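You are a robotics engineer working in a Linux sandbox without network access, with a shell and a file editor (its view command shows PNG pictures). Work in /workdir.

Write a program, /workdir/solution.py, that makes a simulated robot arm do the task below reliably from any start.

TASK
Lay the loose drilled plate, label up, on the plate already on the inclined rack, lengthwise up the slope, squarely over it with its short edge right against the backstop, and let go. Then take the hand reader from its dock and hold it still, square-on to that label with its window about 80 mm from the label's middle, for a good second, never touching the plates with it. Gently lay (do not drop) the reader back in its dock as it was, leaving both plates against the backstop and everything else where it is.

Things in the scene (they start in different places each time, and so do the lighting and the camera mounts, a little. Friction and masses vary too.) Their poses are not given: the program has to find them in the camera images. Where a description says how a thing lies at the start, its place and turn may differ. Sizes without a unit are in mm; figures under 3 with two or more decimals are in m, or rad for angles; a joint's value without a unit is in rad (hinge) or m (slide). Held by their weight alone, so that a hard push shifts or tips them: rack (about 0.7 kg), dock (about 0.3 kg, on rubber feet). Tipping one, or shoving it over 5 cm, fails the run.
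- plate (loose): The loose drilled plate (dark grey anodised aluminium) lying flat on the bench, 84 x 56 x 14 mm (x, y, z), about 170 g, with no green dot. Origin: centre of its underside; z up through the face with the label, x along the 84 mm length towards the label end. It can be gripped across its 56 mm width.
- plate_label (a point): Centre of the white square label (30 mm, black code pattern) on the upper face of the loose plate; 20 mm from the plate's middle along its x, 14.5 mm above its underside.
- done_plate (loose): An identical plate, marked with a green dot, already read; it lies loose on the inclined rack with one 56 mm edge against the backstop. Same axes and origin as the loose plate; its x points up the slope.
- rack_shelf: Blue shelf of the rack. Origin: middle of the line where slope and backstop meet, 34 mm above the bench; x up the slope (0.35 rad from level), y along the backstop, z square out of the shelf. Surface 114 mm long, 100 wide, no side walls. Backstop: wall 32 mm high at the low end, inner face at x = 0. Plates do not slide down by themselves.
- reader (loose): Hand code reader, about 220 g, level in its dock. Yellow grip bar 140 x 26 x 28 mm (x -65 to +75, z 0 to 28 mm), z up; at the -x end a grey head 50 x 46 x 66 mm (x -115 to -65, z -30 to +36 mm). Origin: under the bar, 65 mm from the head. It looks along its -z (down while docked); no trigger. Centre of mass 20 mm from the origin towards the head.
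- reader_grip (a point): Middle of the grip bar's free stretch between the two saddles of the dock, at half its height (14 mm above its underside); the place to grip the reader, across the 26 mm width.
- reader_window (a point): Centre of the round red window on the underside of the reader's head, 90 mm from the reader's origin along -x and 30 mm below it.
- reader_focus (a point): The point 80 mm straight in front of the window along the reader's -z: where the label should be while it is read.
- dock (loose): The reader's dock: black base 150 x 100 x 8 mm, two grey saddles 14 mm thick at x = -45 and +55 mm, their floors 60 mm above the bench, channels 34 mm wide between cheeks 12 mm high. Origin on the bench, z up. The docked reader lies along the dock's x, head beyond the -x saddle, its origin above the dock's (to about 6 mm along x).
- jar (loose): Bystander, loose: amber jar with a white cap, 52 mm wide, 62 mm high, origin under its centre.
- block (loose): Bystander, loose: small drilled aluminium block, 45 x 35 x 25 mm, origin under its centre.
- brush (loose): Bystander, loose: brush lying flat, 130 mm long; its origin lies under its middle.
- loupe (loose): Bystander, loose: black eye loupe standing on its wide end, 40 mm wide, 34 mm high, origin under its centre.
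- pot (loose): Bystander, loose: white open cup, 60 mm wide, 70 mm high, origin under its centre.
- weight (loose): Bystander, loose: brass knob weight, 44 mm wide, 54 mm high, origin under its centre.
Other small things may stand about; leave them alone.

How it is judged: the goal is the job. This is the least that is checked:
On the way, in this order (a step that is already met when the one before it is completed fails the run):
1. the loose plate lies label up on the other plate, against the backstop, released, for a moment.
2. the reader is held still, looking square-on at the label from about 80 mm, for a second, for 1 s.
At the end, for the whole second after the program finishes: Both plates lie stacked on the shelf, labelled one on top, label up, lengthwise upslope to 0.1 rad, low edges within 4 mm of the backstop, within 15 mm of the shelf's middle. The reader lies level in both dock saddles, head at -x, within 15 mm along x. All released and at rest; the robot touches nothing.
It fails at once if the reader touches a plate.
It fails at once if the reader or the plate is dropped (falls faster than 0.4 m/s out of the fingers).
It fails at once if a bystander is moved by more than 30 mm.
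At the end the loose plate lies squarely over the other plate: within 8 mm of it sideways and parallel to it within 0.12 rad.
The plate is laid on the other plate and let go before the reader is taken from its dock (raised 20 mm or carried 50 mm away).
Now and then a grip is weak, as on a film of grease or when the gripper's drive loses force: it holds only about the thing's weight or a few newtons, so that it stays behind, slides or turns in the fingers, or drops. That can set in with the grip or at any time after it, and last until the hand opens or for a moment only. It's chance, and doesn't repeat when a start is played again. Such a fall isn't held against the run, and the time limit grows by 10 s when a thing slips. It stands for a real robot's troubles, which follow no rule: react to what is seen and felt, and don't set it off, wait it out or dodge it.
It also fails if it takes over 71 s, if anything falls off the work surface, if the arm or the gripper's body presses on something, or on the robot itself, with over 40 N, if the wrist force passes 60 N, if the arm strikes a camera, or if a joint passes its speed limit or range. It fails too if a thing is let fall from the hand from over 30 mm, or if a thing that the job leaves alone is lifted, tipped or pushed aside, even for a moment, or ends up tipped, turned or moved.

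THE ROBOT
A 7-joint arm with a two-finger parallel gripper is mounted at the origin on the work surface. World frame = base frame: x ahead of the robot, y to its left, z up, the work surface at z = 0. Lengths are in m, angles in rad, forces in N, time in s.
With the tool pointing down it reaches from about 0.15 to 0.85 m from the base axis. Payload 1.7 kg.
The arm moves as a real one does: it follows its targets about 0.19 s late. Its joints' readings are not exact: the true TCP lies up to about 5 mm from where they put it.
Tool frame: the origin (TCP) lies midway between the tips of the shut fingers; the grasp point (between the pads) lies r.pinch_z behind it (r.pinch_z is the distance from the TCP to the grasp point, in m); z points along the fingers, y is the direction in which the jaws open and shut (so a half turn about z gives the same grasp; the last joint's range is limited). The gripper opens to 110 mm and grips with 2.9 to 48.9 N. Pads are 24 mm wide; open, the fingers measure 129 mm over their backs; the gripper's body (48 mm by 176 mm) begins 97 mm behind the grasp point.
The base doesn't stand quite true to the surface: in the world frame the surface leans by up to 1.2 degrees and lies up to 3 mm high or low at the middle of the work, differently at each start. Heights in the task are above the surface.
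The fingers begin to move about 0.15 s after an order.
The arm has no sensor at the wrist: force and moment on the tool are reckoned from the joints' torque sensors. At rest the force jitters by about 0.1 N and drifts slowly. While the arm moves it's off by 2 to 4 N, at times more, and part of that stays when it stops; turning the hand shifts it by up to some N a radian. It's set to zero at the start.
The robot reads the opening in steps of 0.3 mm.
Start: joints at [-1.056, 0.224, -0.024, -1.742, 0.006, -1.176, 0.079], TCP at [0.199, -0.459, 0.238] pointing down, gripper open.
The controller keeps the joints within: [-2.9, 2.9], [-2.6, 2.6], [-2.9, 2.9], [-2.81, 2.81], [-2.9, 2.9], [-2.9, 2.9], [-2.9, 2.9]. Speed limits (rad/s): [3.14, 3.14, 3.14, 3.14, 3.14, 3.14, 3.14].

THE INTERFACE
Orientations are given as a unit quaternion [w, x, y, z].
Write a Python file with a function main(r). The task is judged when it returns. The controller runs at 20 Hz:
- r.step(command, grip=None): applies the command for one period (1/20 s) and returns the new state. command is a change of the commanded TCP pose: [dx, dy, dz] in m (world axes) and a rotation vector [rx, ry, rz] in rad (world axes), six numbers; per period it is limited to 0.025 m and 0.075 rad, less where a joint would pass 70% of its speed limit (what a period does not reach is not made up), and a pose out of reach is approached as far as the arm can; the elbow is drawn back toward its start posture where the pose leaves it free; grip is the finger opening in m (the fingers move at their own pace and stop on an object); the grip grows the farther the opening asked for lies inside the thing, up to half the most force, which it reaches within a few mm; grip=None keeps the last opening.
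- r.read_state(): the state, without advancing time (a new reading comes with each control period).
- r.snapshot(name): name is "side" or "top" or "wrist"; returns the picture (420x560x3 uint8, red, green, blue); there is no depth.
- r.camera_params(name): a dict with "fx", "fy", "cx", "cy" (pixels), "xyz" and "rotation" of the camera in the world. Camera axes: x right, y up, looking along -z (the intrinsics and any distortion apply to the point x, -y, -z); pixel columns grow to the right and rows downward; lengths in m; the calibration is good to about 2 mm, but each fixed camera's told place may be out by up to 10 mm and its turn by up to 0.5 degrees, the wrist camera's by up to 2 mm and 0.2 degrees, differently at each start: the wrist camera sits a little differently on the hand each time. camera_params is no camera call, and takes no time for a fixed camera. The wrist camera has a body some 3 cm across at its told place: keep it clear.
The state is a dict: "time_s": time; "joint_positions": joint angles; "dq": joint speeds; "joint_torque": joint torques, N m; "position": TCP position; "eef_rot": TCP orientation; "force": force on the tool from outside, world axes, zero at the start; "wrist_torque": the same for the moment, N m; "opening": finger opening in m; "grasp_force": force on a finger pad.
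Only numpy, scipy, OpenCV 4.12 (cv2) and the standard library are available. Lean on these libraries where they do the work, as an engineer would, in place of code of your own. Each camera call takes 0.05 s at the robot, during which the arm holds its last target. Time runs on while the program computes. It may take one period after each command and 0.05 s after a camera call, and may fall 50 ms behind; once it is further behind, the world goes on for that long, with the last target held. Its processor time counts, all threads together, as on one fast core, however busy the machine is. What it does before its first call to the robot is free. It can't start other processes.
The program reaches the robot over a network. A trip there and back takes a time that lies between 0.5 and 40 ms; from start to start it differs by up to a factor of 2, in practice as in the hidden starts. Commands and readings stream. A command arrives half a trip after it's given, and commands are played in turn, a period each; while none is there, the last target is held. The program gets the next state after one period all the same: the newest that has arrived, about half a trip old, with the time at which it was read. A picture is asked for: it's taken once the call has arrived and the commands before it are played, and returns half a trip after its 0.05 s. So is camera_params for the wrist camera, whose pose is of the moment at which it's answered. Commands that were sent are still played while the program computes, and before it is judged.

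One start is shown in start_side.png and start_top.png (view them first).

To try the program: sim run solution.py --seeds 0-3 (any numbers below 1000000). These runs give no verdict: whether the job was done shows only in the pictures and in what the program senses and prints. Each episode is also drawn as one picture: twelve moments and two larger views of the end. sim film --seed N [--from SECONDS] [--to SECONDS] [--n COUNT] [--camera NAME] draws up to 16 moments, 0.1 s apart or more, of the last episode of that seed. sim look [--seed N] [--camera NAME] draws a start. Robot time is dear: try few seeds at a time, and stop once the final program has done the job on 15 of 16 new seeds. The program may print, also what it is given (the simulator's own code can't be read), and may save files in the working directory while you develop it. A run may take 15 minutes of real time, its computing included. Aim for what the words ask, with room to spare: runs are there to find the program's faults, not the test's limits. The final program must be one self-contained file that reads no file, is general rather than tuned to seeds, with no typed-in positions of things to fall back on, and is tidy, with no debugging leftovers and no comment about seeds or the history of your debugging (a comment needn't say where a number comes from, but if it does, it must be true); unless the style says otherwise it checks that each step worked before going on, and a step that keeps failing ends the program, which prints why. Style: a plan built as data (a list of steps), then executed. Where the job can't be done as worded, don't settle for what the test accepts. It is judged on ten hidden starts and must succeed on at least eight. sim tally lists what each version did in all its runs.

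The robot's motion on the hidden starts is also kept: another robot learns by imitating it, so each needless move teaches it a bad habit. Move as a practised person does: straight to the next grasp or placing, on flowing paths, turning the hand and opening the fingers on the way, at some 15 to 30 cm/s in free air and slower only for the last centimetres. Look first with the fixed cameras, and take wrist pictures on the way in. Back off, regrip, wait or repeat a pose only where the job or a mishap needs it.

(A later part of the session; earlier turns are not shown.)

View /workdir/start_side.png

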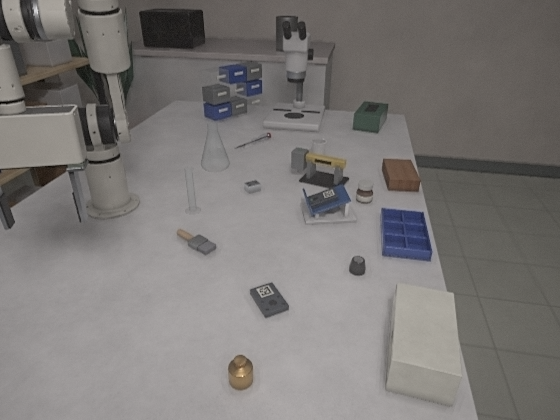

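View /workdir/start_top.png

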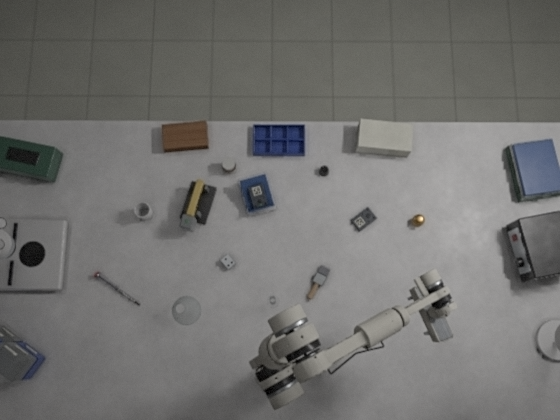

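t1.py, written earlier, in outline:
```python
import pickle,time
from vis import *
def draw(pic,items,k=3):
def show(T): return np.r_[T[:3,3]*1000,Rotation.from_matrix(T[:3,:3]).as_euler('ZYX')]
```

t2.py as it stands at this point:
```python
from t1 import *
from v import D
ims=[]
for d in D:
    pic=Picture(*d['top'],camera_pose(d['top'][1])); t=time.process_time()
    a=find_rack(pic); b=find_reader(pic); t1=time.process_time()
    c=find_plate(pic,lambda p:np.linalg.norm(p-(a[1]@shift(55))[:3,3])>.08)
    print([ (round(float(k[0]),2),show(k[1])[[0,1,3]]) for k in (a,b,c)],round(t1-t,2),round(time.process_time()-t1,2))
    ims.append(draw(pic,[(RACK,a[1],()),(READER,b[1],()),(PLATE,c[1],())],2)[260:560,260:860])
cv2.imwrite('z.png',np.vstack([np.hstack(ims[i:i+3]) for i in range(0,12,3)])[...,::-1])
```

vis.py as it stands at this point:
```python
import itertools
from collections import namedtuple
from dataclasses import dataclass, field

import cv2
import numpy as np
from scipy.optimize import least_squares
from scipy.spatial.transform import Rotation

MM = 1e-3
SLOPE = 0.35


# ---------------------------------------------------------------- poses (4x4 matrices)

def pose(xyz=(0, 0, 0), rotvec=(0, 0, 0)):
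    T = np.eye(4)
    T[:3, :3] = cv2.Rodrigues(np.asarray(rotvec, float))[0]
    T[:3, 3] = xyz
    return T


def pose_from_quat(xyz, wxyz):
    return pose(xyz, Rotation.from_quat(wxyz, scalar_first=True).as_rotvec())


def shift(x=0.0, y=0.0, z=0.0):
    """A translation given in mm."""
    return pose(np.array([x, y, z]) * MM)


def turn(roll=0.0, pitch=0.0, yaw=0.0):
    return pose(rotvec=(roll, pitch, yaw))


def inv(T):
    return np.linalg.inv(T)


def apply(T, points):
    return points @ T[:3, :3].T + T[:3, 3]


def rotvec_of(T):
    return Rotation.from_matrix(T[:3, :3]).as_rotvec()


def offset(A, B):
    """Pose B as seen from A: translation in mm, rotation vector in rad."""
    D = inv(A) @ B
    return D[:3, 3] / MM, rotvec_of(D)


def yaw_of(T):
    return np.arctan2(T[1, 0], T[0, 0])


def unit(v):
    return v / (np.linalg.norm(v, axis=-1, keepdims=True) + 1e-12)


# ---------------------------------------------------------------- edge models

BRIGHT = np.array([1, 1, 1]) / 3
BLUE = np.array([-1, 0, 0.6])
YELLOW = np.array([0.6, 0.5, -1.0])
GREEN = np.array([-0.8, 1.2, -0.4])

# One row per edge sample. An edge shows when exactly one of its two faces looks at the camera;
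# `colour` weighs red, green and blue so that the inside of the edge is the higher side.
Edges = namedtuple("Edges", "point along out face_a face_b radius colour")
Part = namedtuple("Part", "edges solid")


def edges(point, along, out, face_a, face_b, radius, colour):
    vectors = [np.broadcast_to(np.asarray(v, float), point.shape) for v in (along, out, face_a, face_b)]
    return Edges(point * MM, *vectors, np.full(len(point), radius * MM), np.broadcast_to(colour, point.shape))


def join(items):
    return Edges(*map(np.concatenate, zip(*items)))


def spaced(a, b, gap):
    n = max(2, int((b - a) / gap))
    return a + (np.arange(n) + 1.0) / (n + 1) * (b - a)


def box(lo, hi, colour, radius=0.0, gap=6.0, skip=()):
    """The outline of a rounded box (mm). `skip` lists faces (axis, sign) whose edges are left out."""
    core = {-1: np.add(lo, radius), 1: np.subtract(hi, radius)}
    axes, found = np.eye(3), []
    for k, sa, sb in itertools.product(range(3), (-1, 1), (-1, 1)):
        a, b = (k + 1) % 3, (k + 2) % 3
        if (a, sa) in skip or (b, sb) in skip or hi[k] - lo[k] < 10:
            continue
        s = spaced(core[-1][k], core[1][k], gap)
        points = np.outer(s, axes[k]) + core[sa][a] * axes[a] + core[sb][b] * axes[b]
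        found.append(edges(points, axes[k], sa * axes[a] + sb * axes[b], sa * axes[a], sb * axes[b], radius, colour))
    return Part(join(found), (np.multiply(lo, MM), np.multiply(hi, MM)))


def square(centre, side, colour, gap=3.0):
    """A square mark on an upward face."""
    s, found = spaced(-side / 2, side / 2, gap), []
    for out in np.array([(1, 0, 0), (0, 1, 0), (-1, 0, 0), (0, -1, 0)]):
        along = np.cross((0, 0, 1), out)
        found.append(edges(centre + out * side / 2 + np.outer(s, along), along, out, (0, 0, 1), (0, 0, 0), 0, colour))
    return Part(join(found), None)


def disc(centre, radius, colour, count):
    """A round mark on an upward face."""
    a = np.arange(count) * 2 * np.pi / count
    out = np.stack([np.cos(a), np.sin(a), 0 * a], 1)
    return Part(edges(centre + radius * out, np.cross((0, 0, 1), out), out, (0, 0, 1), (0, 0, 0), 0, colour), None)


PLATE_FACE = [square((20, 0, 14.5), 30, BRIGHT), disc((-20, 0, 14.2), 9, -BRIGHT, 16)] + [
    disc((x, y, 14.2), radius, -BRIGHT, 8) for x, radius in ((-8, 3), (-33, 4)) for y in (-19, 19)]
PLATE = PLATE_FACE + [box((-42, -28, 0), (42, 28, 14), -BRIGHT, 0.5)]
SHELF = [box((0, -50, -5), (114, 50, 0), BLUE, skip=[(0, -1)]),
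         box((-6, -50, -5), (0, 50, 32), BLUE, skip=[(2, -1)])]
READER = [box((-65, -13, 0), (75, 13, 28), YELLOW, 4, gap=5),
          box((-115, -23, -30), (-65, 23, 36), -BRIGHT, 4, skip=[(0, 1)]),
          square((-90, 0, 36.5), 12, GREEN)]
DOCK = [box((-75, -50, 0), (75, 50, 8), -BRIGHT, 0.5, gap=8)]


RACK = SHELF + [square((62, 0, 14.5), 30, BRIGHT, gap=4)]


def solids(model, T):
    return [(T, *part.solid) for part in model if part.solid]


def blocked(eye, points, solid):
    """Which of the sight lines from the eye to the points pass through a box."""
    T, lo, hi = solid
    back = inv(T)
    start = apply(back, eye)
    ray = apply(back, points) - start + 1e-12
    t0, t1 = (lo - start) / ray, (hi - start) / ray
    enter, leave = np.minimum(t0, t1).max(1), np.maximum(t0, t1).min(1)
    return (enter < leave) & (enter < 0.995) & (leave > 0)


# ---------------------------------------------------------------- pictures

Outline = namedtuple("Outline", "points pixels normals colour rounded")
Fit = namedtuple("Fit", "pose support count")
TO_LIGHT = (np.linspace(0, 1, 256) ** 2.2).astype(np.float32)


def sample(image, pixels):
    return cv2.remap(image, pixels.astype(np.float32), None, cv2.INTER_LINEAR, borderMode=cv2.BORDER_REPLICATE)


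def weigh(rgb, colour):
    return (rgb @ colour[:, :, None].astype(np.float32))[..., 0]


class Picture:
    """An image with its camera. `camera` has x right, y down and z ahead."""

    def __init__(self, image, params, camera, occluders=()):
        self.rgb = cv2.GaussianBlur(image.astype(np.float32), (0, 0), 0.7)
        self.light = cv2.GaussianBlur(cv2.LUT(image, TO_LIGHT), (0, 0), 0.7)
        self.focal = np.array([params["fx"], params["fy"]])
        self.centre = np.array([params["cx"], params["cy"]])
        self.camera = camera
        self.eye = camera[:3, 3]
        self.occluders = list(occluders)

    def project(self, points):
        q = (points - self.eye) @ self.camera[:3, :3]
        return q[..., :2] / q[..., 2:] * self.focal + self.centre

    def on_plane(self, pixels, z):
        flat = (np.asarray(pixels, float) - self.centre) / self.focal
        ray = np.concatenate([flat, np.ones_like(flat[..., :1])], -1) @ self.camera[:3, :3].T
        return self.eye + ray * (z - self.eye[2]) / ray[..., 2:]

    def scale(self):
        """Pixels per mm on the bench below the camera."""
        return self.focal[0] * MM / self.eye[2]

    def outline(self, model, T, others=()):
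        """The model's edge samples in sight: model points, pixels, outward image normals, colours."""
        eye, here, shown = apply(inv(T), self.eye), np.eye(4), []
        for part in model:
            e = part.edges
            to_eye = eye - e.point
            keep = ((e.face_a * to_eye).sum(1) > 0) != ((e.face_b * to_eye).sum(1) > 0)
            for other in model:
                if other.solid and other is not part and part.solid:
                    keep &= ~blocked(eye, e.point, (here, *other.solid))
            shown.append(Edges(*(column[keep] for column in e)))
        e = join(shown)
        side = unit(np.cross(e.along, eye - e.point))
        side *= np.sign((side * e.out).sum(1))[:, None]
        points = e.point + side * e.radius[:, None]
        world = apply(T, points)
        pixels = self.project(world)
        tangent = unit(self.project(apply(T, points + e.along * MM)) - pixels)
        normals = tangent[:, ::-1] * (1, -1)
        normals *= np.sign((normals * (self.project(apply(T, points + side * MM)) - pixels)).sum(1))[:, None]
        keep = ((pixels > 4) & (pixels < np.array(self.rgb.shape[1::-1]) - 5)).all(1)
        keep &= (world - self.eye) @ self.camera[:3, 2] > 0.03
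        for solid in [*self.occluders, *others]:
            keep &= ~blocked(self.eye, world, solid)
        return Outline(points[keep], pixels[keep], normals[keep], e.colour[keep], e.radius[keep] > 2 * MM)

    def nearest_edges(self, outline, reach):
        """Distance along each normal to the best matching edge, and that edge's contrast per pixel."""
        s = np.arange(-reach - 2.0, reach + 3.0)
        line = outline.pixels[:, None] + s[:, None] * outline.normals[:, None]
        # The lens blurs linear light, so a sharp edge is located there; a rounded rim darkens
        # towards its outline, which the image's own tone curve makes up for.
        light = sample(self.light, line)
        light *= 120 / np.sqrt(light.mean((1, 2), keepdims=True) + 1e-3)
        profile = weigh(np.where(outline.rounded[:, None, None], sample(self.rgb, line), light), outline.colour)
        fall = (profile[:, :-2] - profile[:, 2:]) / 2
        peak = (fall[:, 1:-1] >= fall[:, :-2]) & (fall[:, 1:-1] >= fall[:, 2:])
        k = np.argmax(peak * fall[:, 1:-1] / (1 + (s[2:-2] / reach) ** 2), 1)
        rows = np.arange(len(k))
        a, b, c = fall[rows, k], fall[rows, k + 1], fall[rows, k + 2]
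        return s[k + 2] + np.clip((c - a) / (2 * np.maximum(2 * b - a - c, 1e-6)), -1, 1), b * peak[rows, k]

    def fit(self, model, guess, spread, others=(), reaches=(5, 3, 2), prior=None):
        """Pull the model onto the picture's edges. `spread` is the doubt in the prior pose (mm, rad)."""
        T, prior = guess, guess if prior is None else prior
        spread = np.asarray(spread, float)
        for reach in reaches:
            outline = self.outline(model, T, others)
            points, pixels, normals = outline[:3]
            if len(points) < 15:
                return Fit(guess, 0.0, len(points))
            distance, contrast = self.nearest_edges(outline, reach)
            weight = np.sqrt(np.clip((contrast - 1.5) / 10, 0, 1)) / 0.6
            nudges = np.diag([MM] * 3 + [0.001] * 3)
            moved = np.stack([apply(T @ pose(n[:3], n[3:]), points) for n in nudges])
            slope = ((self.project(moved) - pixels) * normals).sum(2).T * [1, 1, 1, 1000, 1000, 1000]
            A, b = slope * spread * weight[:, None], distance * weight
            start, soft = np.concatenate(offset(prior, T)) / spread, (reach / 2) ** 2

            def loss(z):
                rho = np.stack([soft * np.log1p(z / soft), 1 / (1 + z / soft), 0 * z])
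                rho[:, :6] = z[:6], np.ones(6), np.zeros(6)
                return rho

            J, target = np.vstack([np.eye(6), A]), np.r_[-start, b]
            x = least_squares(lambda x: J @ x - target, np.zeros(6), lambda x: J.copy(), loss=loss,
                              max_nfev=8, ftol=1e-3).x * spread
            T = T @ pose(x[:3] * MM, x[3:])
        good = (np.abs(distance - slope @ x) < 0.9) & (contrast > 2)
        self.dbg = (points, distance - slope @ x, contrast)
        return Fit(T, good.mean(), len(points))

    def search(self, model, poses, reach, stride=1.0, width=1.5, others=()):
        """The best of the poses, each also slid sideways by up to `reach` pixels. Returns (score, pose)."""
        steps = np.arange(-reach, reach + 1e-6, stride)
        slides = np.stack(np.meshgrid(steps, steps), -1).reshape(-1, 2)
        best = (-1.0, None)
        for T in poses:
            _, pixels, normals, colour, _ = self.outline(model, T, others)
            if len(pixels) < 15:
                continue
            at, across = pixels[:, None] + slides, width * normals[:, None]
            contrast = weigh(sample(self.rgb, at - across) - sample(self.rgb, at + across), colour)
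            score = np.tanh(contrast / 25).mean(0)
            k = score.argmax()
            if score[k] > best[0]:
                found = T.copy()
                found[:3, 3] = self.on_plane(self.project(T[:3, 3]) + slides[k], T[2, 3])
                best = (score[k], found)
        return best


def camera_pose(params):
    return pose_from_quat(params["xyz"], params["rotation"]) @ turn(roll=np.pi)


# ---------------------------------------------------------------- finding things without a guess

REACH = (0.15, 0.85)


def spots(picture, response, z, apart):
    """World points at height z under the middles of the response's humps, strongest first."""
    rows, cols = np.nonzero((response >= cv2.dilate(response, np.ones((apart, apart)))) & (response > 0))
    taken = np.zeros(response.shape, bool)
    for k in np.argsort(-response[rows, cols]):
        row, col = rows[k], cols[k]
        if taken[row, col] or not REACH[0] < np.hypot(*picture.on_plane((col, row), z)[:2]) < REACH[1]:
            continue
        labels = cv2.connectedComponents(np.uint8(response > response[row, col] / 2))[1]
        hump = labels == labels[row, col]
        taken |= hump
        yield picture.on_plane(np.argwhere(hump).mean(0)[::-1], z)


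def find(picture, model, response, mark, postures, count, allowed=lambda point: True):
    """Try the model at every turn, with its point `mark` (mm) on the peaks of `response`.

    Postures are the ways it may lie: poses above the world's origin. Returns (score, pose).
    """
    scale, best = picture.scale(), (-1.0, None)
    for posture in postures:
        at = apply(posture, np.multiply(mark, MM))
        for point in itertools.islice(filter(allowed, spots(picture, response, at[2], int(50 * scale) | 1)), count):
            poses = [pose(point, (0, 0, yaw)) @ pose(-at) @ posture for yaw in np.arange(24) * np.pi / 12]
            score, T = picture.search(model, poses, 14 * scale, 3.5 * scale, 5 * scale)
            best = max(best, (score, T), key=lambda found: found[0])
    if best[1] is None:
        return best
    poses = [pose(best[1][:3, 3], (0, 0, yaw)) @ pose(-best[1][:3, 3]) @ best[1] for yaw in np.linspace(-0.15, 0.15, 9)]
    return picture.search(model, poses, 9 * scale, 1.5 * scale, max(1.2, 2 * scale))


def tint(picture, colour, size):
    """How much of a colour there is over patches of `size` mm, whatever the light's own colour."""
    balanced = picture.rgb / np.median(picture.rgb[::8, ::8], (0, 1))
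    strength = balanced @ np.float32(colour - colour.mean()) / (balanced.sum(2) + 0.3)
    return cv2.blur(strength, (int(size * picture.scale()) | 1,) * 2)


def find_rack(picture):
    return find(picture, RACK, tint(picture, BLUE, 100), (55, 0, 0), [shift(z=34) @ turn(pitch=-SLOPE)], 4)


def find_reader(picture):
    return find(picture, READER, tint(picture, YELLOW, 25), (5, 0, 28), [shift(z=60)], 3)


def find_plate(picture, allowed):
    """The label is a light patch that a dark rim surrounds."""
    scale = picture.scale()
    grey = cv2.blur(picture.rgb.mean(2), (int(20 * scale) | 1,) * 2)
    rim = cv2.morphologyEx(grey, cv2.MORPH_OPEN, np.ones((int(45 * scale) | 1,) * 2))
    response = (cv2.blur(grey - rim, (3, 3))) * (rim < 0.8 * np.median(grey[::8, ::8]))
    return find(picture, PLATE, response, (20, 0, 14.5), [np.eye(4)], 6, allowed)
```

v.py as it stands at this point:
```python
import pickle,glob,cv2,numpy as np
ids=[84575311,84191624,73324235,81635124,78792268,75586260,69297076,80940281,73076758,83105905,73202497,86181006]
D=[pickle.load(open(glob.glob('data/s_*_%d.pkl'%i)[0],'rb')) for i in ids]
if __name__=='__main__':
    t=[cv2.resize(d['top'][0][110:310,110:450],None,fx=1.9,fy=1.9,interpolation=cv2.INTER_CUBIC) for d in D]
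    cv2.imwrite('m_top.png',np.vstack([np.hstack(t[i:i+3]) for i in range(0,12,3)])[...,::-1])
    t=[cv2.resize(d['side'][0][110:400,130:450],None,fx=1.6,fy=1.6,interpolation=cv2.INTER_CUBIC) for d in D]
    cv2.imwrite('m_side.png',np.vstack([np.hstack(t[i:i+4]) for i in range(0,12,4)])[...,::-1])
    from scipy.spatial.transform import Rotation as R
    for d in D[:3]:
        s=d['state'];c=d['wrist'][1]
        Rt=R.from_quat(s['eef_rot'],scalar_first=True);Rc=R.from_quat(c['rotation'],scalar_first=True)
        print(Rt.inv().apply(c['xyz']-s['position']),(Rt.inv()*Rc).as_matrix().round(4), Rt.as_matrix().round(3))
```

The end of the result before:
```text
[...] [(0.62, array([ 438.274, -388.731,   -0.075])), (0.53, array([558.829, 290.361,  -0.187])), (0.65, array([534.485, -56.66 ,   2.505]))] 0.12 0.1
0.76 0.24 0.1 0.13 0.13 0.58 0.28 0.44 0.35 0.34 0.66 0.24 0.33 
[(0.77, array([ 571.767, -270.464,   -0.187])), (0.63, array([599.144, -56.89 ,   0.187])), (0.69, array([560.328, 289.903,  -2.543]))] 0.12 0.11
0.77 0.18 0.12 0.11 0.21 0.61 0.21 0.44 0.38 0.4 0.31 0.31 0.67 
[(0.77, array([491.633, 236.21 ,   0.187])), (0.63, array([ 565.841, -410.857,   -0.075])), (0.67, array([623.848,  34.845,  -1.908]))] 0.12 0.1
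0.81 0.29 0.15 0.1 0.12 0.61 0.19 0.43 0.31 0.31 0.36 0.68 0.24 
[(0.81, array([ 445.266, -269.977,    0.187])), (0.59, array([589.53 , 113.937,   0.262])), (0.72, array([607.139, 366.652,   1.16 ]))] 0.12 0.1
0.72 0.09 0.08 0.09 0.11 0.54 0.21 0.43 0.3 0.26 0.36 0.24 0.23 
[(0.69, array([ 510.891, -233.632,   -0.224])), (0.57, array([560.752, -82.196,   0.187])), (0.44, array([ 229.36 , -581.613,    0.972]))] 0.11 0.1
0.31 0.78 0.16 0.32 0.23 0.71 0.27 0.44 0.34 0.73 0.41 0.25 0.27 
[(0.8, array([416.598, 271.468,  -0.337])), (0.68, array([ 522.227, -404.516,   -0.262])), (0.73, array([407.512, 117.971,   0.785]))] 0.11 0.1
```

```bash
cd /workdir; cat > t3.py <<'E'
from t1 import *
from v import D
P=[(552,198),(487,430),(641,-312),(478,357),(604,-220),(630,-36),(534,-56),(560,290),(624,35),(606,366),(605,339),(407,118)]
def r0(p):
    scale=p.scale(); k=lambda mm:(int(mm*scale)|1,)*2
    grey=p.rgb.mean(2)
    dark=cv2.GaussianBlur(grey,(0,0),70*scale)-cv2.GaussianBlur(grey,(0,0),22*scale)
    light=cv2.GaussianBlur(grey,(0,0),8*scale)-cv2.GaussianBlur(grey,(0,0),18*scale)
    return np.maximum(dark,0)*np.maximum(light,0)
def r1(p):
    scale=p.scale(); k=lambda mm:(int(mm*scale)|1,)*2
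    g=cv2.GaussianBlur(p.rgb.mean(2),(0,0),4*scale)
    rim=cv2.morphologyEx(g,cv2.MORPH_OPEN,np.ones(k(45)))
    lab=cv2.morphologyEx(g,cv2.MORPH_OPEN,np.ones(k(15)))-rim
    dark=cv2.morphologyEx(rim,cv2.MORPH_BLACKHAT,np.ones(k(110)))
    return cv2.GaussianBlur(lab*dark,(0,0),5*scale)
for d,q in zip(D,P):
    pic=Picture(*d['top'],camera_pose(d['top'][1])); o=[]
    for f in (r0,r1):
        S=np.array(list(itertools.islice(spots(pic,f(pic),.014,13),30)))[:,:2]*1000
        e=np.linalg.norm(S-q,axis=1); o.append((int(e.argmin()),round(e.min())))
    print(o)
E
python3 t3.py
```

```text
[(8, 17), (6, 18)]
[(3, 18), (3, 21)]
[(4, 15), (2, 16)]
[(5, 18), (4, 22)]
[(5, 18), (2, 21)]
[(6, 16), (5, 17)]
[(3, 15), (3, 16)]
[(4, 18), (3, 20)]
[(4, 18), (4, 16)]
[(4, 14), (4, 18)]
[(6, 14), (4, 16)]
[(4, 13), (3, 15)]
```

```bash
cd /workdir; python3 - <<'E'
s=open('vis.py').read()
a=s.index('def find_plate')
s=s[:a]+'''def find_plate(picture, allowed):
    """The label is a small light patch on a dark thing of modest size."""
    def patch(mm):
        return np.ones((int(mm * picture.scale()) | 1,) * 2, np.uint8)

    grey = cv2.GaussianBlur(picture.rgb.mean(2), (0, 0), 4 * picture.scale())
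    unlabelled = cv2.morphologyEx(grey, cv2.MORPH_OPEN, patch(45))
    light = cv2.morphologyEx(grey, cv2.MORPH_OPEN, patch(15)) - unlabelled
    dark = cv2.morphologyEx(unlabelled, cv2.MORPH_BLACKHAT, patch(110))
    response = cv2.GaussianBlur(light * dark, (0, 0), 5 * picture.scale())
    return find(picture, PLATE, response, (20, 0, 14.5), [np.eye(4)], 12, allowed)
'''
s=s.replace("""            best = max(best, (score, T), key=lambda found: found[0])
""","""            best = max(best, (score, T), key=lambda found: found[0])
            if score > CERTAIN:
                break
""").replace("REACH = (0.15, 0.85)\n","REACH = (0.15, 0.85)\nLIKELY, CERTAIN = 0.45, 0.56  # search scores\n")
s=s.replace("np.ones((apart, apart))","np.ones((apart, apart), np.uint8)")
open('vis.py','w').write(s)
E
cat > task.py <<'E'


# ---------------------------------------------------------------- the arm

PERIOD = 0.05
EXPOSURE = 0.05           # a picture is taken this long before the camera call ends
FAST, NEAR, CREEP = 0.27, 0.07, 0.012  # m/s
ACCELERATION = 0.7        # m/s^2
TURN_LENGTH = 0.22        # m of path that one radian of turning counts as
WRIST_MIDDLE = 0.12       # the hand's yaw, from its bearing, with the last joint centred
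WRIST_FREE = 2.6          # beyond this the elbow has to help with the turn
FLIP = turn(roll=np.pi)   # tool frame -> hand frame, whose z points from the fingertips to the wrist

# A point to pass, the speed on the way there, and how far from it the corner may be cut (m).
Via = namedtuple("Via", "pose speed blend", defaults=(FAST, 0.0))


class Failure(Exception):
    """A step did not work. `resume` names the step to go on from, if not the one that failed."""

    def __init__(self, why, resume=None):
        super().__init__(why)
        self.resume = resume


def wrap(angle):
    return (angle + np.pi) % (2 * np.pi) - np.pi


def wrist_middle(xy):
    return np.arctan2(xy[..., 1], xy[..., 0]) + WRIST_MIDDLE


def coordinates(T, yaw_near=None):
    """x, y, z, yaw, pitch, roll; the yaw is on the turn that the last joint can reach."""
    q = np.r_[T[:3, 3], Rotation.from_matrix(T[:3, :3]).as_euler("ZYX")]
    near = wrist_middle(q) if yaw_near is None else yaw_near
    q[3] = near + wrap(q[3] - near)
    return q


def from_coordinates(q):
    return pose(q[:3], Rotation.from_euler("ZYX", q[3:]).as_rotvec())


def plan_path(start, vias):
    """Round the corners and time the path. Returns coordinates and times of closely spaced points."""
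    corners = [start]
    for via in vias:
        q = coordinates(via.pose)
        same_turn = coordinates(via.pose, corners[-1][3])
        corners.append(same_turn if abs(same_turn[3] - wrist_middle(q)) < np.pi + 0.25 else q)
    u = np.linspace(0, 1, 24, endpoint=False)[:, None]
    points, limits, entry = [], [], start
    for k, via in enumerate(vias, 1):
        before, here, after = corners[k - 1], corners[k], corners[min(k + 1, len(vias))]
        a, b = (here + (other - here) * min(0.5, via.blend / (np.linalg.norm((other - here)[:3]) + 1e-9))
                for other in (before, after))
        points += [entry + u * (a - entry), (1 - u) ** 2 * a + 2 * u * (1 - u) * here + u ** 2 * b]
        limits += [np.full(len(u), via.speed), np.linspace(via.speed, vias[min(k, len(vias) - 1)].speed, len(u))]
        entry = b
    points, limits = np.vstack(points + [corners[-1]]), np.r_[np.concatenate(limits), 0]
    keep = np.r_[np.linalg.norm(np.diff(points, axis=0), axis=1) > 1e-7, True]
    points, speed = points[keep], limits[keep]
    if len(points) < 3:
        return np.stack([start, corners[-1]]), np.array([0, PERIOD])

    d = np.diff(points, axis=0)
    twist = np.abs(points[1:, 3] - wrist_middle(points[1:]))
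    d[:, 3:] *= TURN_LENGTH * np.interp(twist, (WRIST_FREE, WRIST_FREE + 0.25), (1, 2.2))[:, None]
    length = np.maximum(np.linalg.norm(d[:, :3], axis=1), np.linalg.norm(d[:, 3:], axis=1))
    bend = np.linalg.norm(np.diff(d[:, :3] / length[:, None], axis=0), axis=1) / length[1:]
    speed[1:-1] = np.minimum(speed[1:-1], np.sqrt(1.5 * ACCELERATION / (bend + 1e-9)))
    speed[0] = 0
    for k in range(1, len(speed)):
        speed[k] = min(speed[k], np.sqrt(speed[k - 1] ** 2 + 2 * ACCELERATION * length[k - 1]))
    for k in range(len(speed) - 2, -1, -1):
        speed[k] = min(speed[k], np.sqrt(speed[k + 1] ** 2 + 2 * ACCELERATION * length[k]))
    return points, np.r_[0, np.cumsum(2 * length / (speed[1:] + speed[:-1]))]


class Arm:
    """Moves the hand frame along timed paths and takes wrist pictures on the way."""

    def __init__(self, r):
        self.r = r
        self.history = deque([r.read_state()], maxlen=12)
        self.lens = r.camera_params("wrist")
        self.mount = inv(self.hand) @ camera_pose(self.lens)
        self.target = coordinates(self.hand)
        self.grip = None
        self.watch = None  # called after every period

    @property
    def state(self):
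        return self.history[-1]

    @property
    def hand(self):
        return pose_from_quat(self.state["position"], self.state["eef_rot"]) @ FLIP

    @property
    def goal(self):
        return from_coordinates(self.target)

    def note(self, state):
        if state["time_s"] > self.state["time_s"] + 1e-4:
            self.history.append(state)

    def send(self, q):
        """One period towards the coordinates q, within what the controller passes on whole."""
        step = q - self.target
        twist = step[3] - (wrist_middle(q) - wrist_middle(self.target))
        step /= max(1.0, np.linalg.norm(step[:3]) / 0.021, np.linalg.norm(step[3:]) / 0.07, abs(twist) / 0.085)
        rotation = rotvec_of(from_coordinates(self.target + step) @ inv(self.goal))
        self.target = self.target + step
        self.note(self.r.step(np.r_[step[:3], rotation], self.grip))
        if self.watch:
            self.watch()

    def hold(self, seconds, until=lambda: False):
        for _ in range(round(seconds / PERIOD)):
            if until():
                return True
            self.send(self.target)
        return until()

    def at_rest(self):
        a, b = self.history[-2], self.history[-1]
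        return np.linalg.norm(a["position"] - b["position"]) < 0.3 * MM and np.abs(b["dq"]).max() < 0.03

    def glide(self, route, look=None, at=()):
        """Follow route() without stopping.

        look(picture) is called at the path lengths `at` (mm; negative ones count back from the end),
        and the rest of the path is bent towards whatever route() ends at after it.
        """
        path, times = plan_path(self.target, route())
        run = np.r_[0, np.cumsum(np.linalg.norm(np.diff(path[:, :3], axis=0), axis=1))] / MM
        due = sorted(np.interp([s if s > 0 else run[-1] + s for s in at if abs(s) < run[-1]], run, times))
        now, looked = 0.0, -1.0
        while now < times[-1] or np.abs(path[-1] - self.target).max() > 1e-6:
            # The target stands still during a picture: the periods on either side make up for it.
            soon = bool(due) and due[0] < now + PERIOD
            now += PERIOD * (1.5 if soon or now - looked < 2 * PERIOD else 1)
            self.send(np.array([np.interp(now, times, column) for column in path.T]))
            if soon:
                looked, due = now, [t for t in due if t > now + 2 * PERIOD]
                look(self.picture())
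                here = np.interp(now, times, run)
                ramp = np.clip((run - here) / (0.6 * (run[-1] - here) + 1e-6), 0, 1)
                ramp[-1] = 1
                path += ramp[:, None] * (coordinates(route()[-1].pose, path[-1, 3]) - path[-1])

    def press(self, direction, distance, force):
        """Creep along a direction until something pushes back, at most `distance` mm. True on contact."""
        start, felt = self.target.copy(), []
        for k in range(1, int(distance * MM / CREEP / PERIOD) + 7):
            self.send(start + np.r_[direction * min(k * CREEP * PERIOD, distance * MM), 0, 0, 0])
            felt.append(-self.state["force"] @ direction)
            if len(felt) > 3 and felt[-1] - np.median(felt[:-1]) > force:
                ahead = (self.target[:3] - self.state["position"]) @ direction
                self.send(self.target - np.r_[direction * max(ahead, 0), 0, 0, 0])
                return True
        return False

    def picture(self):
        image = self.r.snapshot("wrist")
        self.note(self.r.read_state())
        times = [s["time_s"] for s in self.history]
        taken = max(times[-1] - EXPOSURE, times[0])
        turns = Rotation.from_quat([s["eef_rot"] for s in self.history], scalar_first=True)
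        hand = pose(CubicSpline(times, [s["position"] for s in self.history])(taken),
                    Slerp(times, turns)(taken).as_rotvec()) @ FLIP
        picture = Picture(image, self.lens, hand @ self.mount, self.own_solids(hand))
        picture.hand = hand
        return picture

    def own_solids(self, hand):
        """The fingers and the gripper's body as boxes."""
        half = self.state["opening"] / 2 / MM
        boxes = [((-14, half, -1), (14, half + 12, 110)), ((-14, -half - 12, -1), (14, -half, 110)),
                 ((-26, -90, 95), (26, 90, 160))]
        return [(hand, np.multiply(lo, MM), np.multiply(hi, MM)) for lo, hi in boxes]

    def overview(self, name="top"):
        params = self.r.camera_params(name)
        return Picture(self.r.snapshot(name), params, camera_pose(params))


# ---------------------------------------------------------------- the job

TRAVEL_HEIGHT = 0.15
PLATE_WIDTH, BAR_WIDTH = 0.056, 0.026
PLATE_GRASP = shift(z=4)
READER_GRASP = shift(x=-16, z=1)
READER_FOCUS = shift(x=-90, z=-110)
LABEL = shift(x=20, z=14.5)
LYING = (10, 10, 8, 0.007, 0.007, 0.1)
IN_HAND = (4, 2, 4, 0.01, 0.15, 0.01)


def raised(T, height):
    up = T.copy()
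    up[2, 3] = max(height, T[2, 3])
    return up


def log(*a):
    print(*[np.round(x, 3) if isinstance(x, (np.ndarray, float)) else x for x in a])


class Job:
    def __init__(self, r):
        self.arm = Arm(r)
        self.at = {}
        self.seen = set()
        self.in_hand = None

    def survey(self):
        top = self.arm.overview()
        rack, reader = find_rack(top), find_reader(top)
        for name, (score, _) in (("rack", rack), ("reader", reader)):
            if score < LIKELY:
                raise Failure(f"the top camera does not show the {name}")
        self.at.update(shelf=rack[1], done=rack[1] @ shift(x=42), reader=reader[1], dock=reader[1] @ shift(z=-60))
        score, self.at["plate"] = find_plate(top, lambda p: min(
            np.linalg.norm((p - self.at[name][:3, 3])[:2]) for name in ("done", "dock")) > 0.07)
        if score < LIKELY:
            raise Failure("the top camera does not show the loose plate")

    def sight(self, picture, name, model, others=(), least=40, reach=None):
        guess = self.at[name]
        if len(picture.outline(model, guess, others).points) < least:
            return False
        if reach is None:
            reach = 6 if name in self.seen else 36
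        yaws = (0,) if name in self.seen else (-0.07, 0, 0.07)
        p = guess[:3, 3]
        _, start = picture.search(model, [pose(p, (0, 0, a)) @ pose(-p) @ guess for a in yaws], reach, 2, 2, others)
        nominal = pose(p, (0, 0, yaw_of(guess))) @ turn(pitch=-SLOPE if name in ("shelf", "done", "top") else 0)
        fit = picture.fit(model, start, LYING, others, prior=nominal)
        log(self.arm.state["time_s"], name, *offset(guess, fit.pose), fit.support, fit.count)
        if fit.support < 0.65 or fit.count < least:
            return False
        self.at[name] = fit.pose
        self.seen.add(name)
        return True

    def leave(self, rise):
        here = self.arm.goal
        clear = here @ shift(z=rise)
        return [Via(raised(clear, TRAVEL_HEIGHT), FAST, 0.07)] if here[2, 3] < TRAVEL_HEIGHT - 0.01 else []

    def close(self, width):
        arm = self.arm
        arm.grip = width - 0.015
        arm.hold(1.2, lambda: arm.state["grasp_force"] > 18 and arm.at_rest())
        log("closed", arm.state["opening"], arm.state["grasp_force"], *offset(arm.goal, arm.hand))

    def open(self, width):
        arm = self.arm
        arm.grip = width
        arm.hold(1.0, lambda: arm.state["opening"] > width - 0.012)

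    def held(self, picture, model):
        guess = picture.hand @ self.in_hand
        fit = picture.fit(model, guess, IN_HAND)
        now = inv(picture.hand) @ fit.pose
        log(self.arm.state["time_s"], "held", *offset(self.in_hand, now), fit.support, fit.count)
        return now

    def pick_plate(self):
        arm, at = self.arm, self.at
        arm.grip = PLATE_WIDTH + 0.026
        before, start = at["plate"], self.leave(40)

        def route():
            grasp = at["plate"] @ PLATE_GRASP
            return start + [Via(raised(grasp, TRAVEL_HEIGHT + 0.01), FAST, 0.09), Via(grasp @ shift(z=18)), Via(grasp, NEAR)]

        arm.glide(route, lambda picture: self.sight(picture, "plate", PLATE), (-120, -35))
        self.close(PLATE_WIDTH)
        picture = arm.picture()
        self.in_hand = inv(picture.hand) @ at["plate"]
        self.in_hand = self.held(picture, PLATE_FACE)
        side = shift(y=-self.in_hand[1, 3] / MM)
        log("side", side[1, 3] / MM)
        arm.mount, self.in_hand = side @ arm.mount, side @ self.in_hand
        error = np.r_[(at["plate"] - before)[:2, 3], 0]
        for name in set(at) - self.seen:
            at[name] = pose(error) @ at[name]

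    def place_plate(self):
        arm, at = self.arm, self.at
        start = self.leave(40)

        def hand_for(x, z):
            return at["done"] @ shift(x=x, z=14 + z) @ inv(self.in_hand)

        def route():
            return start + [Via(hand_for(6, 95), FAST, 0.06), Via(hand_for(6, 22)), Via(hand_for(4, 4), NEAR)]

        def look(picture):
            plate = solids(PLATE, picture.hand @ self.held(picture, PLATE_FACE))
            before = at["shelf"]
            if self.sight(picture, "shelf", SHELF, plate + solids(PLATE, at["done"])):
                if "done" not in self.seen:
                    at["done"] = at["shelf"] @ inv(before) @ at["done"]
                self.sight(picture, "done", PLATE_FACE, plate, 60, 12)
                log("   done on shelf", *offset(at["shelf"], at["done"]))

        arm.glide(route, look, (30, -230, -170, -120, -20))
        arm.hold(0.3)
        look(arm.picture())
        log("touch", arm.press(-at["done"][:3, 2], 8, 4.0), *offset(at["done"], arm.hand @ self.in_hand))
        arm.hold(0.3)
        log("stop", arm.press(-at["done"][:3, 0], 6, 5.0), *offset(at["done"], arm.hand @ self.in_hand))
        arm.hold(0.3)
        at["top"] = arm.hand @ self.in_hand
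        self.open(PLATE_WIDTH + 0.026)
        self.seen.add("top")
        picture = arm.picture()
        self.sight(picture, "top", PLATE_FACE)
        self.sight(picture, "shelf", SHELF, solids(PLATE, at["top"]) + solids(PLATE, at["done"]))
        log("   top on shelf", *offset(at["shelf"], at["top"]))

    def pick_reader(self):
        arm, at = self.arm, self.at
        start = self.leave(50)

        def route():
            grasp = at["reader"] @ READER_GRASP
            return start + [Via(raised(grasp, TRAVEL_HEIGHT + 0.02), FAST, 0.06), Via(grasp @ shift(z=18)), Via(grasp, NEAR)]

        def look(picture):
            before = at["reader"]
            if self.sight(picture, "reader", READER):
                if "dock" not in self.seen:
                    at["dock"] = at["reader"] @ inv(before) @ at["dock"]
                self.sight(picture, "dock", DOCK, solids(READER, at["reader"]), 25, 12)
                log("   reader in dock", *offset(at["dock"], at["reader"]))
            arm.grip = BAR_WIDTH + 0.03

        arm.glide(route, look, (-110, -40))
        self.close(BAR_WIDTH)
        picture = arm.picture()
        self.in_hand = inv(picture.hand) @ at["reader"]
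        self.held(picture, READER)
        self.docked = arm.goal

    def read_label(self):
        arm, at = self.arm, self.at
        start = [Via(raised(arm.goal, 0.19), FAST, 0.07)]
        arm.glide(lambda: start + [Via(at["top"] @ LABEL @ inv(READER_FOCUS) @ inv(self.in_hand))],
                  lambda picture: self.held(picture, READER), (25, -60))
        arm.hold(0.6, arm.at_rest)
        self.held(arm.picture(), READER)
        arm.hold(1.4)

    def dock_reader(self):
        arm, at = self.arm, self.at
        T = self.docked

        def look(picture):
            self.sight(picture, "dock", DOCK, solids(READER, picture.hand @ self.held(picture, READER)), 25)

        arm.glide(lambda: [Via(raised(T, 0.19), FAST, 0.07), Via(T @ shift(z=22)), Via(T @ shift(z=4), NEAR)], look, (-80, -25))
        log("touch", arm.press(-T[:3, 2], 7, 3.5), *offset(T, arm.hand))
        arm.hold(0.2)
        self.open(BAR_WIDTH + 0.03)
        picture = arm.picture()
        self.sight(picture, "reader", READER)
        self.sight(picture, "dock", DOCK, solids(READER, at["reader"]), 25)
        log("   reader in dock", *offset(at["dock"], at["reader"]))
        T = arm.goal @ shift(z=80)
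        arm.glide(lambda: [Via(T)])
        arm.hold(0.3)


def main(r):
    cv2.setNumThreads(1)
    job = Job(r)
    for step in (job.survey, job.pick_plate, job.place_plate, job.pick_reader, job.read_label, job.dock_reader):
        log("==", step.__name__, job.arm.state["time_s"])
        step()
E
cat > hook.py <<'E'


import pickle as _pk, time as _tm
_main = main
class _Rec:
    def __init__(s, r): s.r, s.log, s.pics, s.pinch_z = r, [], [], r.pinch_z
    def step(s, c, g=None):
        st = s.r.step(c, g); s.log.append((np.array(c), g, st)); return st
    def read_state(s): return s.r.read_state()
    def camera_params(s, n): return s.r.camera_params(n)
    def snapshot(s, n):
        im = s.r.snapshot(n); s.pics.append([n, im, s.r.read_state()]); return im
_cams = []
_init = Picture.__init__
def _pinit(self, image, params, camera, *a, **k):
    _init(self, image, params, camera, *a, **k); _cams.append((params, camera, self.occluders))
Picture.__init__ = _pinit
def main(r):
    rec = _Rec(r)
    try: _main(rec)
    finally:
        key = '%.0f' % (r.camera_params('top')['xyz'][0] * 1e6)
        print('rec', key)
        with open('data/r_%s.pkl' % key, 'wb') as f: _pk.dump(dict(log=rec.log, pics=rec.pics, cams=_cams), f)
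E
sed -i 's/from collections import namedtuple/from collections import deque, namedtuple/; s/^from scipy.optimize/from scipy.interpolate import CubicSpline\nfrom scipy.optimize/; s/import Rotation$/import Rotation, Slerp/' vis.py
OMP_NUM_THREADS=1 python3 t2.py | awk '{print $0}' | cut -c90-; cat vis.py task.py hook.py > dev.py; sim run dev.py --seeds 0-1
```

```text
), (0.68, array([551.943, 199.253,  -1.122]))] 0.09 0.11
), (0.78, array([487.706, 429.658,  -1.72 ]))] 0.07 0.06
(0.74, array([ 640.649, -311.614,    2.505]))] 0.08 0.06
), (0.68, array([478.819, 356.145,  -1.234]))] 0.07 0.1
(0.73, array([ 603.57 , -219.473,   -1.346]))] 0.08 0.06
, (0.72, array([630.426, -35.481,   2.356]))] 0.05 0.11
), (0.65, array([534.113, -56.079,   2.505]))] 0.08 0.08
), (0.69, array([560.094, 288.617,  -2.543]))] 0.07 0.06
), (0.67, array([623.223,  33.788,  -1.908]))] 0.07 0.08
), (0.71, array([605.74 , 366.812,   1.16 ]))] 0.07 0.09
), (0.57, array([605.409, 340.176,   0.299]))] 0.08 0.08
, (0.73, array([406.817, 117.694,   0.785]))] 0.08 0.08
seed 0: ran (24.64 s, 0.25 s of it while the program computed)
  peaks (forces smoothed over 0.04 s; joint_speed as a share of its limit): {'wrist_N': 7.53, 'joint_speed': 0.49}
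  printed:
    == survey 0.0
    == pick_plate 0.0
    3.417 plate [-6.63  -5.145  5.604] [0.002 0.006 0.027] 0.904 136
    3.792 plate [ 0.065 -0.246 -1.115] [ 0.     0.002 -0.   ] 0.89 136
    closed 0.056 24.452 [ 0.13  -0.056  0.257] [-0. -0. -0.]
    5.467 held [-0.266 -0.631 -0.694] [0.004 0.023 0.   ] 0.949 78
    side 0.571
    == place_plate 5.467
    5.85 held [0.007 0.067 0.006] [ 0.005  0.    -0.001] 0.936 78
    7.575 held [0.078 0.06  0.081] [ 0.005 -0.001 -0.002] 0.962 78
    7.575 shelf [ 7.63  -0.755 -9.192] [0.001 0.001 0.011] 0.922 51
    7.575 done [1.561 4.835 5.518] [ 0.009 -0.002 -0.003] 0.886 88
       done on shelf [43.561  4.835  5.518] [ 0.009 -0.002 -0.003]
    7.8 held [0.088 0.066 0.12 ] [ 0.004 -0.001 -0.003] 0.936 78
    7.8 shelf [0.608 1.614 3.106] [ 0.013  0.005 -0.003] 0.817 82
    7.8 done [-0.501 -0.213  0.752] [-0.002  0.001 -0.001] 0.92 88
       done on shelf [42.424  3.189  3.324] [-0.006 -0.006 -0.001]
    8.025 held [0.04  0.071 0.029] [ 0.005 -0.001 -0.003] 0.885 78
    8.025 shelf [-0.318 -0.195  0.596] [-0.011 -0.004  0.   ] 1.0 66
    8.025 done [-0.276 -0.97   0.894] [-0.002  0.001  0.   ] 0.932 88
       done on shelf [42.476  2.36   3.481] [ 0.003 -0.001 -0.001]
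    8.508 held [-0.136  0.072 -0.135] [ 0.004  0.003 -0.003] 0.846 78
    8.508 shelf [-0.89  -1.217 -0.451] [ 0.001 -0.003  0.004] 0.953 43
       done on shelf [43.392  3.392  3.81 ] [ 0.002  0.002 -0.005]
    9.142 held [-0.125  0.093 -0.104] [ 0.005  0.002 -0.003] 0.833 78
    touch True [ 4.155 -0.049 11.926] [ 0. -0. -0.]
    stop False [-1.254  0.122 12.199] [ 0.    -0.001  0.   ]
    11.717 top [ 0.049 -0.029  0.021] [ 0.001  0.007 -0.001] 0.951 82
    11.717 shelf [-0.165  0.112  1.124] [ 0.001  0.002 -0.003] 0.911 45
       top on shelf [42.233  3.391 15.073] [ 0.002  0.005 -0.003]
    == pick_reader 11.717
    13.442 reader [ 4.086  0.418 -0.321] [ 0.008 -0.003  0.046] 0.68 103
    13.442 dock [3.584 1.541 1.339] [-0.006  0.002  0.021] 0.833 48
       reader in dock [-3.744 -1.805 58.644] [ 0.006 -0.002 -0.021]
    13.767 reader [ 0.224 -0.833  2.057] [-0.007 -0.003  0.001] 0.924 66
    13.767 dock [ 0.222 -0.116 -1.337] [-0.001  0.004 -0.   ] 0.837 49
       reader in dock [-4.009 -2.575 62.017] [-0.001 -0.009 -0.02 ]
    closed 0.026 24.379 [-0.244 -0.138  0.376] [-0. -0.  0.]
    14.95 held [ 0.259 -0.22   0.409] [ 0.    -0.016 -0.001] 0.809 47
    == read_label 14.95
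    15.333 held [ 0.262 -0.214  0.356] [ 0.    -0.017 -0.001] 0.809 47
    16.608 held [-0.614 -0.643 -3.724] [ 0.     0.06  -0.003] 0.854 41
    17.533 held [-1.242 -0.429 -2.033] [ 0.     0.102 -0.007] 0.733 45
    == dock_reader 18.933
    20.508 held [ 0.508 -0.201 -1.7  ] [ 0.    -0.021 -0.   ] 0.83 47
    20.508 dock [0.04  7.285 0.863] [-0.001 -0.003 -0.002] 0.857 28
    20.792 held [-0.017 -0.206  0.249] [ 0.    -0.006 -0.003] 0.809 47
    20.792 dock [ 0.185 -7.329 -3.033] [0.    0.002 0.002] 0.878 41
    touch True [ 0.136 -0.148  0.346] [-0.001 -0.001  0.   ]
    22.317 reader [ 0.129 -0.348  1.028] [-0.     0.005 -0.002] 0.979 47
    22.317 dock [-0.323 -0.404  2.504] [ 0.001 -0.001 -0.   ] 0.778 36
       reader in dock [-3.685 -2.484 62.71 ] [-0.001 -0.002 -0.021]
    rec 125114
seed 1: ran (25.65 s, 0.21 s of it while the program computed)
  peaks (forces smoothed over 0.04 s; joint_speed as a share of its limit): {'wrist_N': 12.71, 'joint_speed': 0.63}
  printed:
    == survey 0.0
    == pick_plate 0.0
    4.075 plate [14.41  12.057 -0.571] [-0.001  0.003  0.003] 0.985 136
    4.458 plate [ 0.964  0.473 -3.204] [0.    0.001 0.   ] 0.941 136
    closed 0.056 24.474 [0.006 0.045 0.622] [ 0.    -0.001  0.   ]
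    6.142 held [-0.351  1.388  2.555] [-0.     0.004 -0.001] 0.919 74
    side -1.341
    == place_plate 6.142
    6.525 held [ 0.062 -0.004 -0.037] [-0.001 -0.002 -0.001] 0.908 76
    8.008 held [0.021 0.091 0.142] [ 0.001 -0.009 -0.004] 0.933 75
    8.008 shelf [ 1.458 -7.151 -9.689] [ 0.004 -0.002  0.043] 0.878 41
       done on shelf [42.  0.  0.] [-0. -0.  0.]
    8.242 held [-0.101  0.142 -0.063] [ 0.    -0.009 -0.005] 0.961 76
    8.242 shelf [2.089 4.184 4.596] [ 0.021  0.008 -0.013] 0.932 73
    8.242 done [ 0.996 -0.341  2.088] [-0.014 -0.004  0.01 ] 0.92 88
       done on shelf [42.996 -0.341  2.088] [-0.014 -0.004  0.01 ]
    8.467 held [-0.108  0.152 -0.11 ] [-0.    -0.01  -0.003] 0.961 76
    8.467 shelf [-1.271  1.656  0.874] [-0.007 -0.    -0.002] 0.975 79
    8.467 done [-1.378  1.2    1.031] [ 0.003 -0.001 -0.006] 0.932 88
       done on shelf [42.875 -0.73   2.205] [-0.004 -0.005  0.005]
    8.942 held [-0.42   0.069 -0.488] [-0.002 -0.002  0.001] 0.959 74
    8.942 shelf [-0.627 -0.075  1.116] [-0.011 -0.004 -0.003] 1.0 46
       done on shelf [43.507 -0.518  0.913] [ 0.006 -0.001  0.009]
    9.617 held [-0.48   0.101 -0.537] [-0.002 -0.     0.   ] 0.946 74
    9.617 shelf [-0.176 -0.309 -0.346] [ 0.001 -0.     0.004] 1.0 40
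       done on shelf [43.682 -0.393  1.245] [ 0.005 -0.001  0.005]
    touch False [ 4.663  8.322 13.922] [-0.012  0.007 -0.037]
    stop False [-0.673  7.924 13.753] [-0.012  0.006 -0.037]
    12.4 top [-0.297  0.159 -0.639] [ 0.001 -0.001  0.008] 0.949 78
    12.4 shelf [-0.618  0.457  0.016] [ 0.002  0.001 -0.007] 1.0 48
       top on shelf [42.836  7.956 14.675] [-0.009  0.002 -0.016]
    == pick_reader 12.4
    14.133 reader [-0.164 -6.15  -2.39 ] [-0.001  0.     0.087] 0.467 60
    14.467 reader [ 1.01  -1.467 -1.362] [-0.002 -0.     0.039] 0.946 74
    14.467 dock [ 3.328  1.315 -1.323] [ 0.003  0.004 -0.012] 0.889 54
       reader in dock [-3.573 -1.189 61.312] [-0.003 -0.004  0.012]
    closed 0.026 24.354 [-3.297  6.609  4.616] [-0.013  0.006 -0.036]
    15.4 held [ 0.505 -0.     0.043] [ 0.     0.013 -0.001] 0.073 41
    == read_label 15.4
    15.775 held [0.482 0.    0.041] [ 0.     0.012 -0.001] 0.073 41
    17.3 held [ 0.421 -0.     0.035] [ 0.     0.011 -0.001] 0.073 41
    18.325 held [ 0.508  0.236 -0.075] [ 0.     0.022 -0.001] 0.073 41
    == dock_reader 19.725
    21.558 held [ 0.402 -0.     0.033] [ 0.     0.01  -0.001] 0.073 41
    21.558 dock [-0.519  1.555  0.553] [-0.001 -0.003 -0.015] 0.951 41
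    21.842 held [ 0.486 -0.     0.041] [ 0.     0.012 -0.001] 0.073 41
    21.842 dock [ 0.265  1.066 -0.633] [ 0.     0.002 -0.   ] 0.884 43
    touch True [-3.389  7.442  4.582] [-0.012  0.007 -0.037]
    23.325 reader [0.308 7.118 1.289] [ 0.002  0.003 -0.025] 1.0 51
    23.325 dock [-0.115  0.227  1.62 ] [ 0.001  0.    -0.   ] 0.895 38
       reader in dock [-3.001  3.066 61.044] [-0.001 -0.001  0.003]
    rec 137301
seed 0 drawn, picture: /workdir/pics/film_16_0.png
seed 1 drawn, picture: /workdir/pics/film_16_1.png
2 run
```

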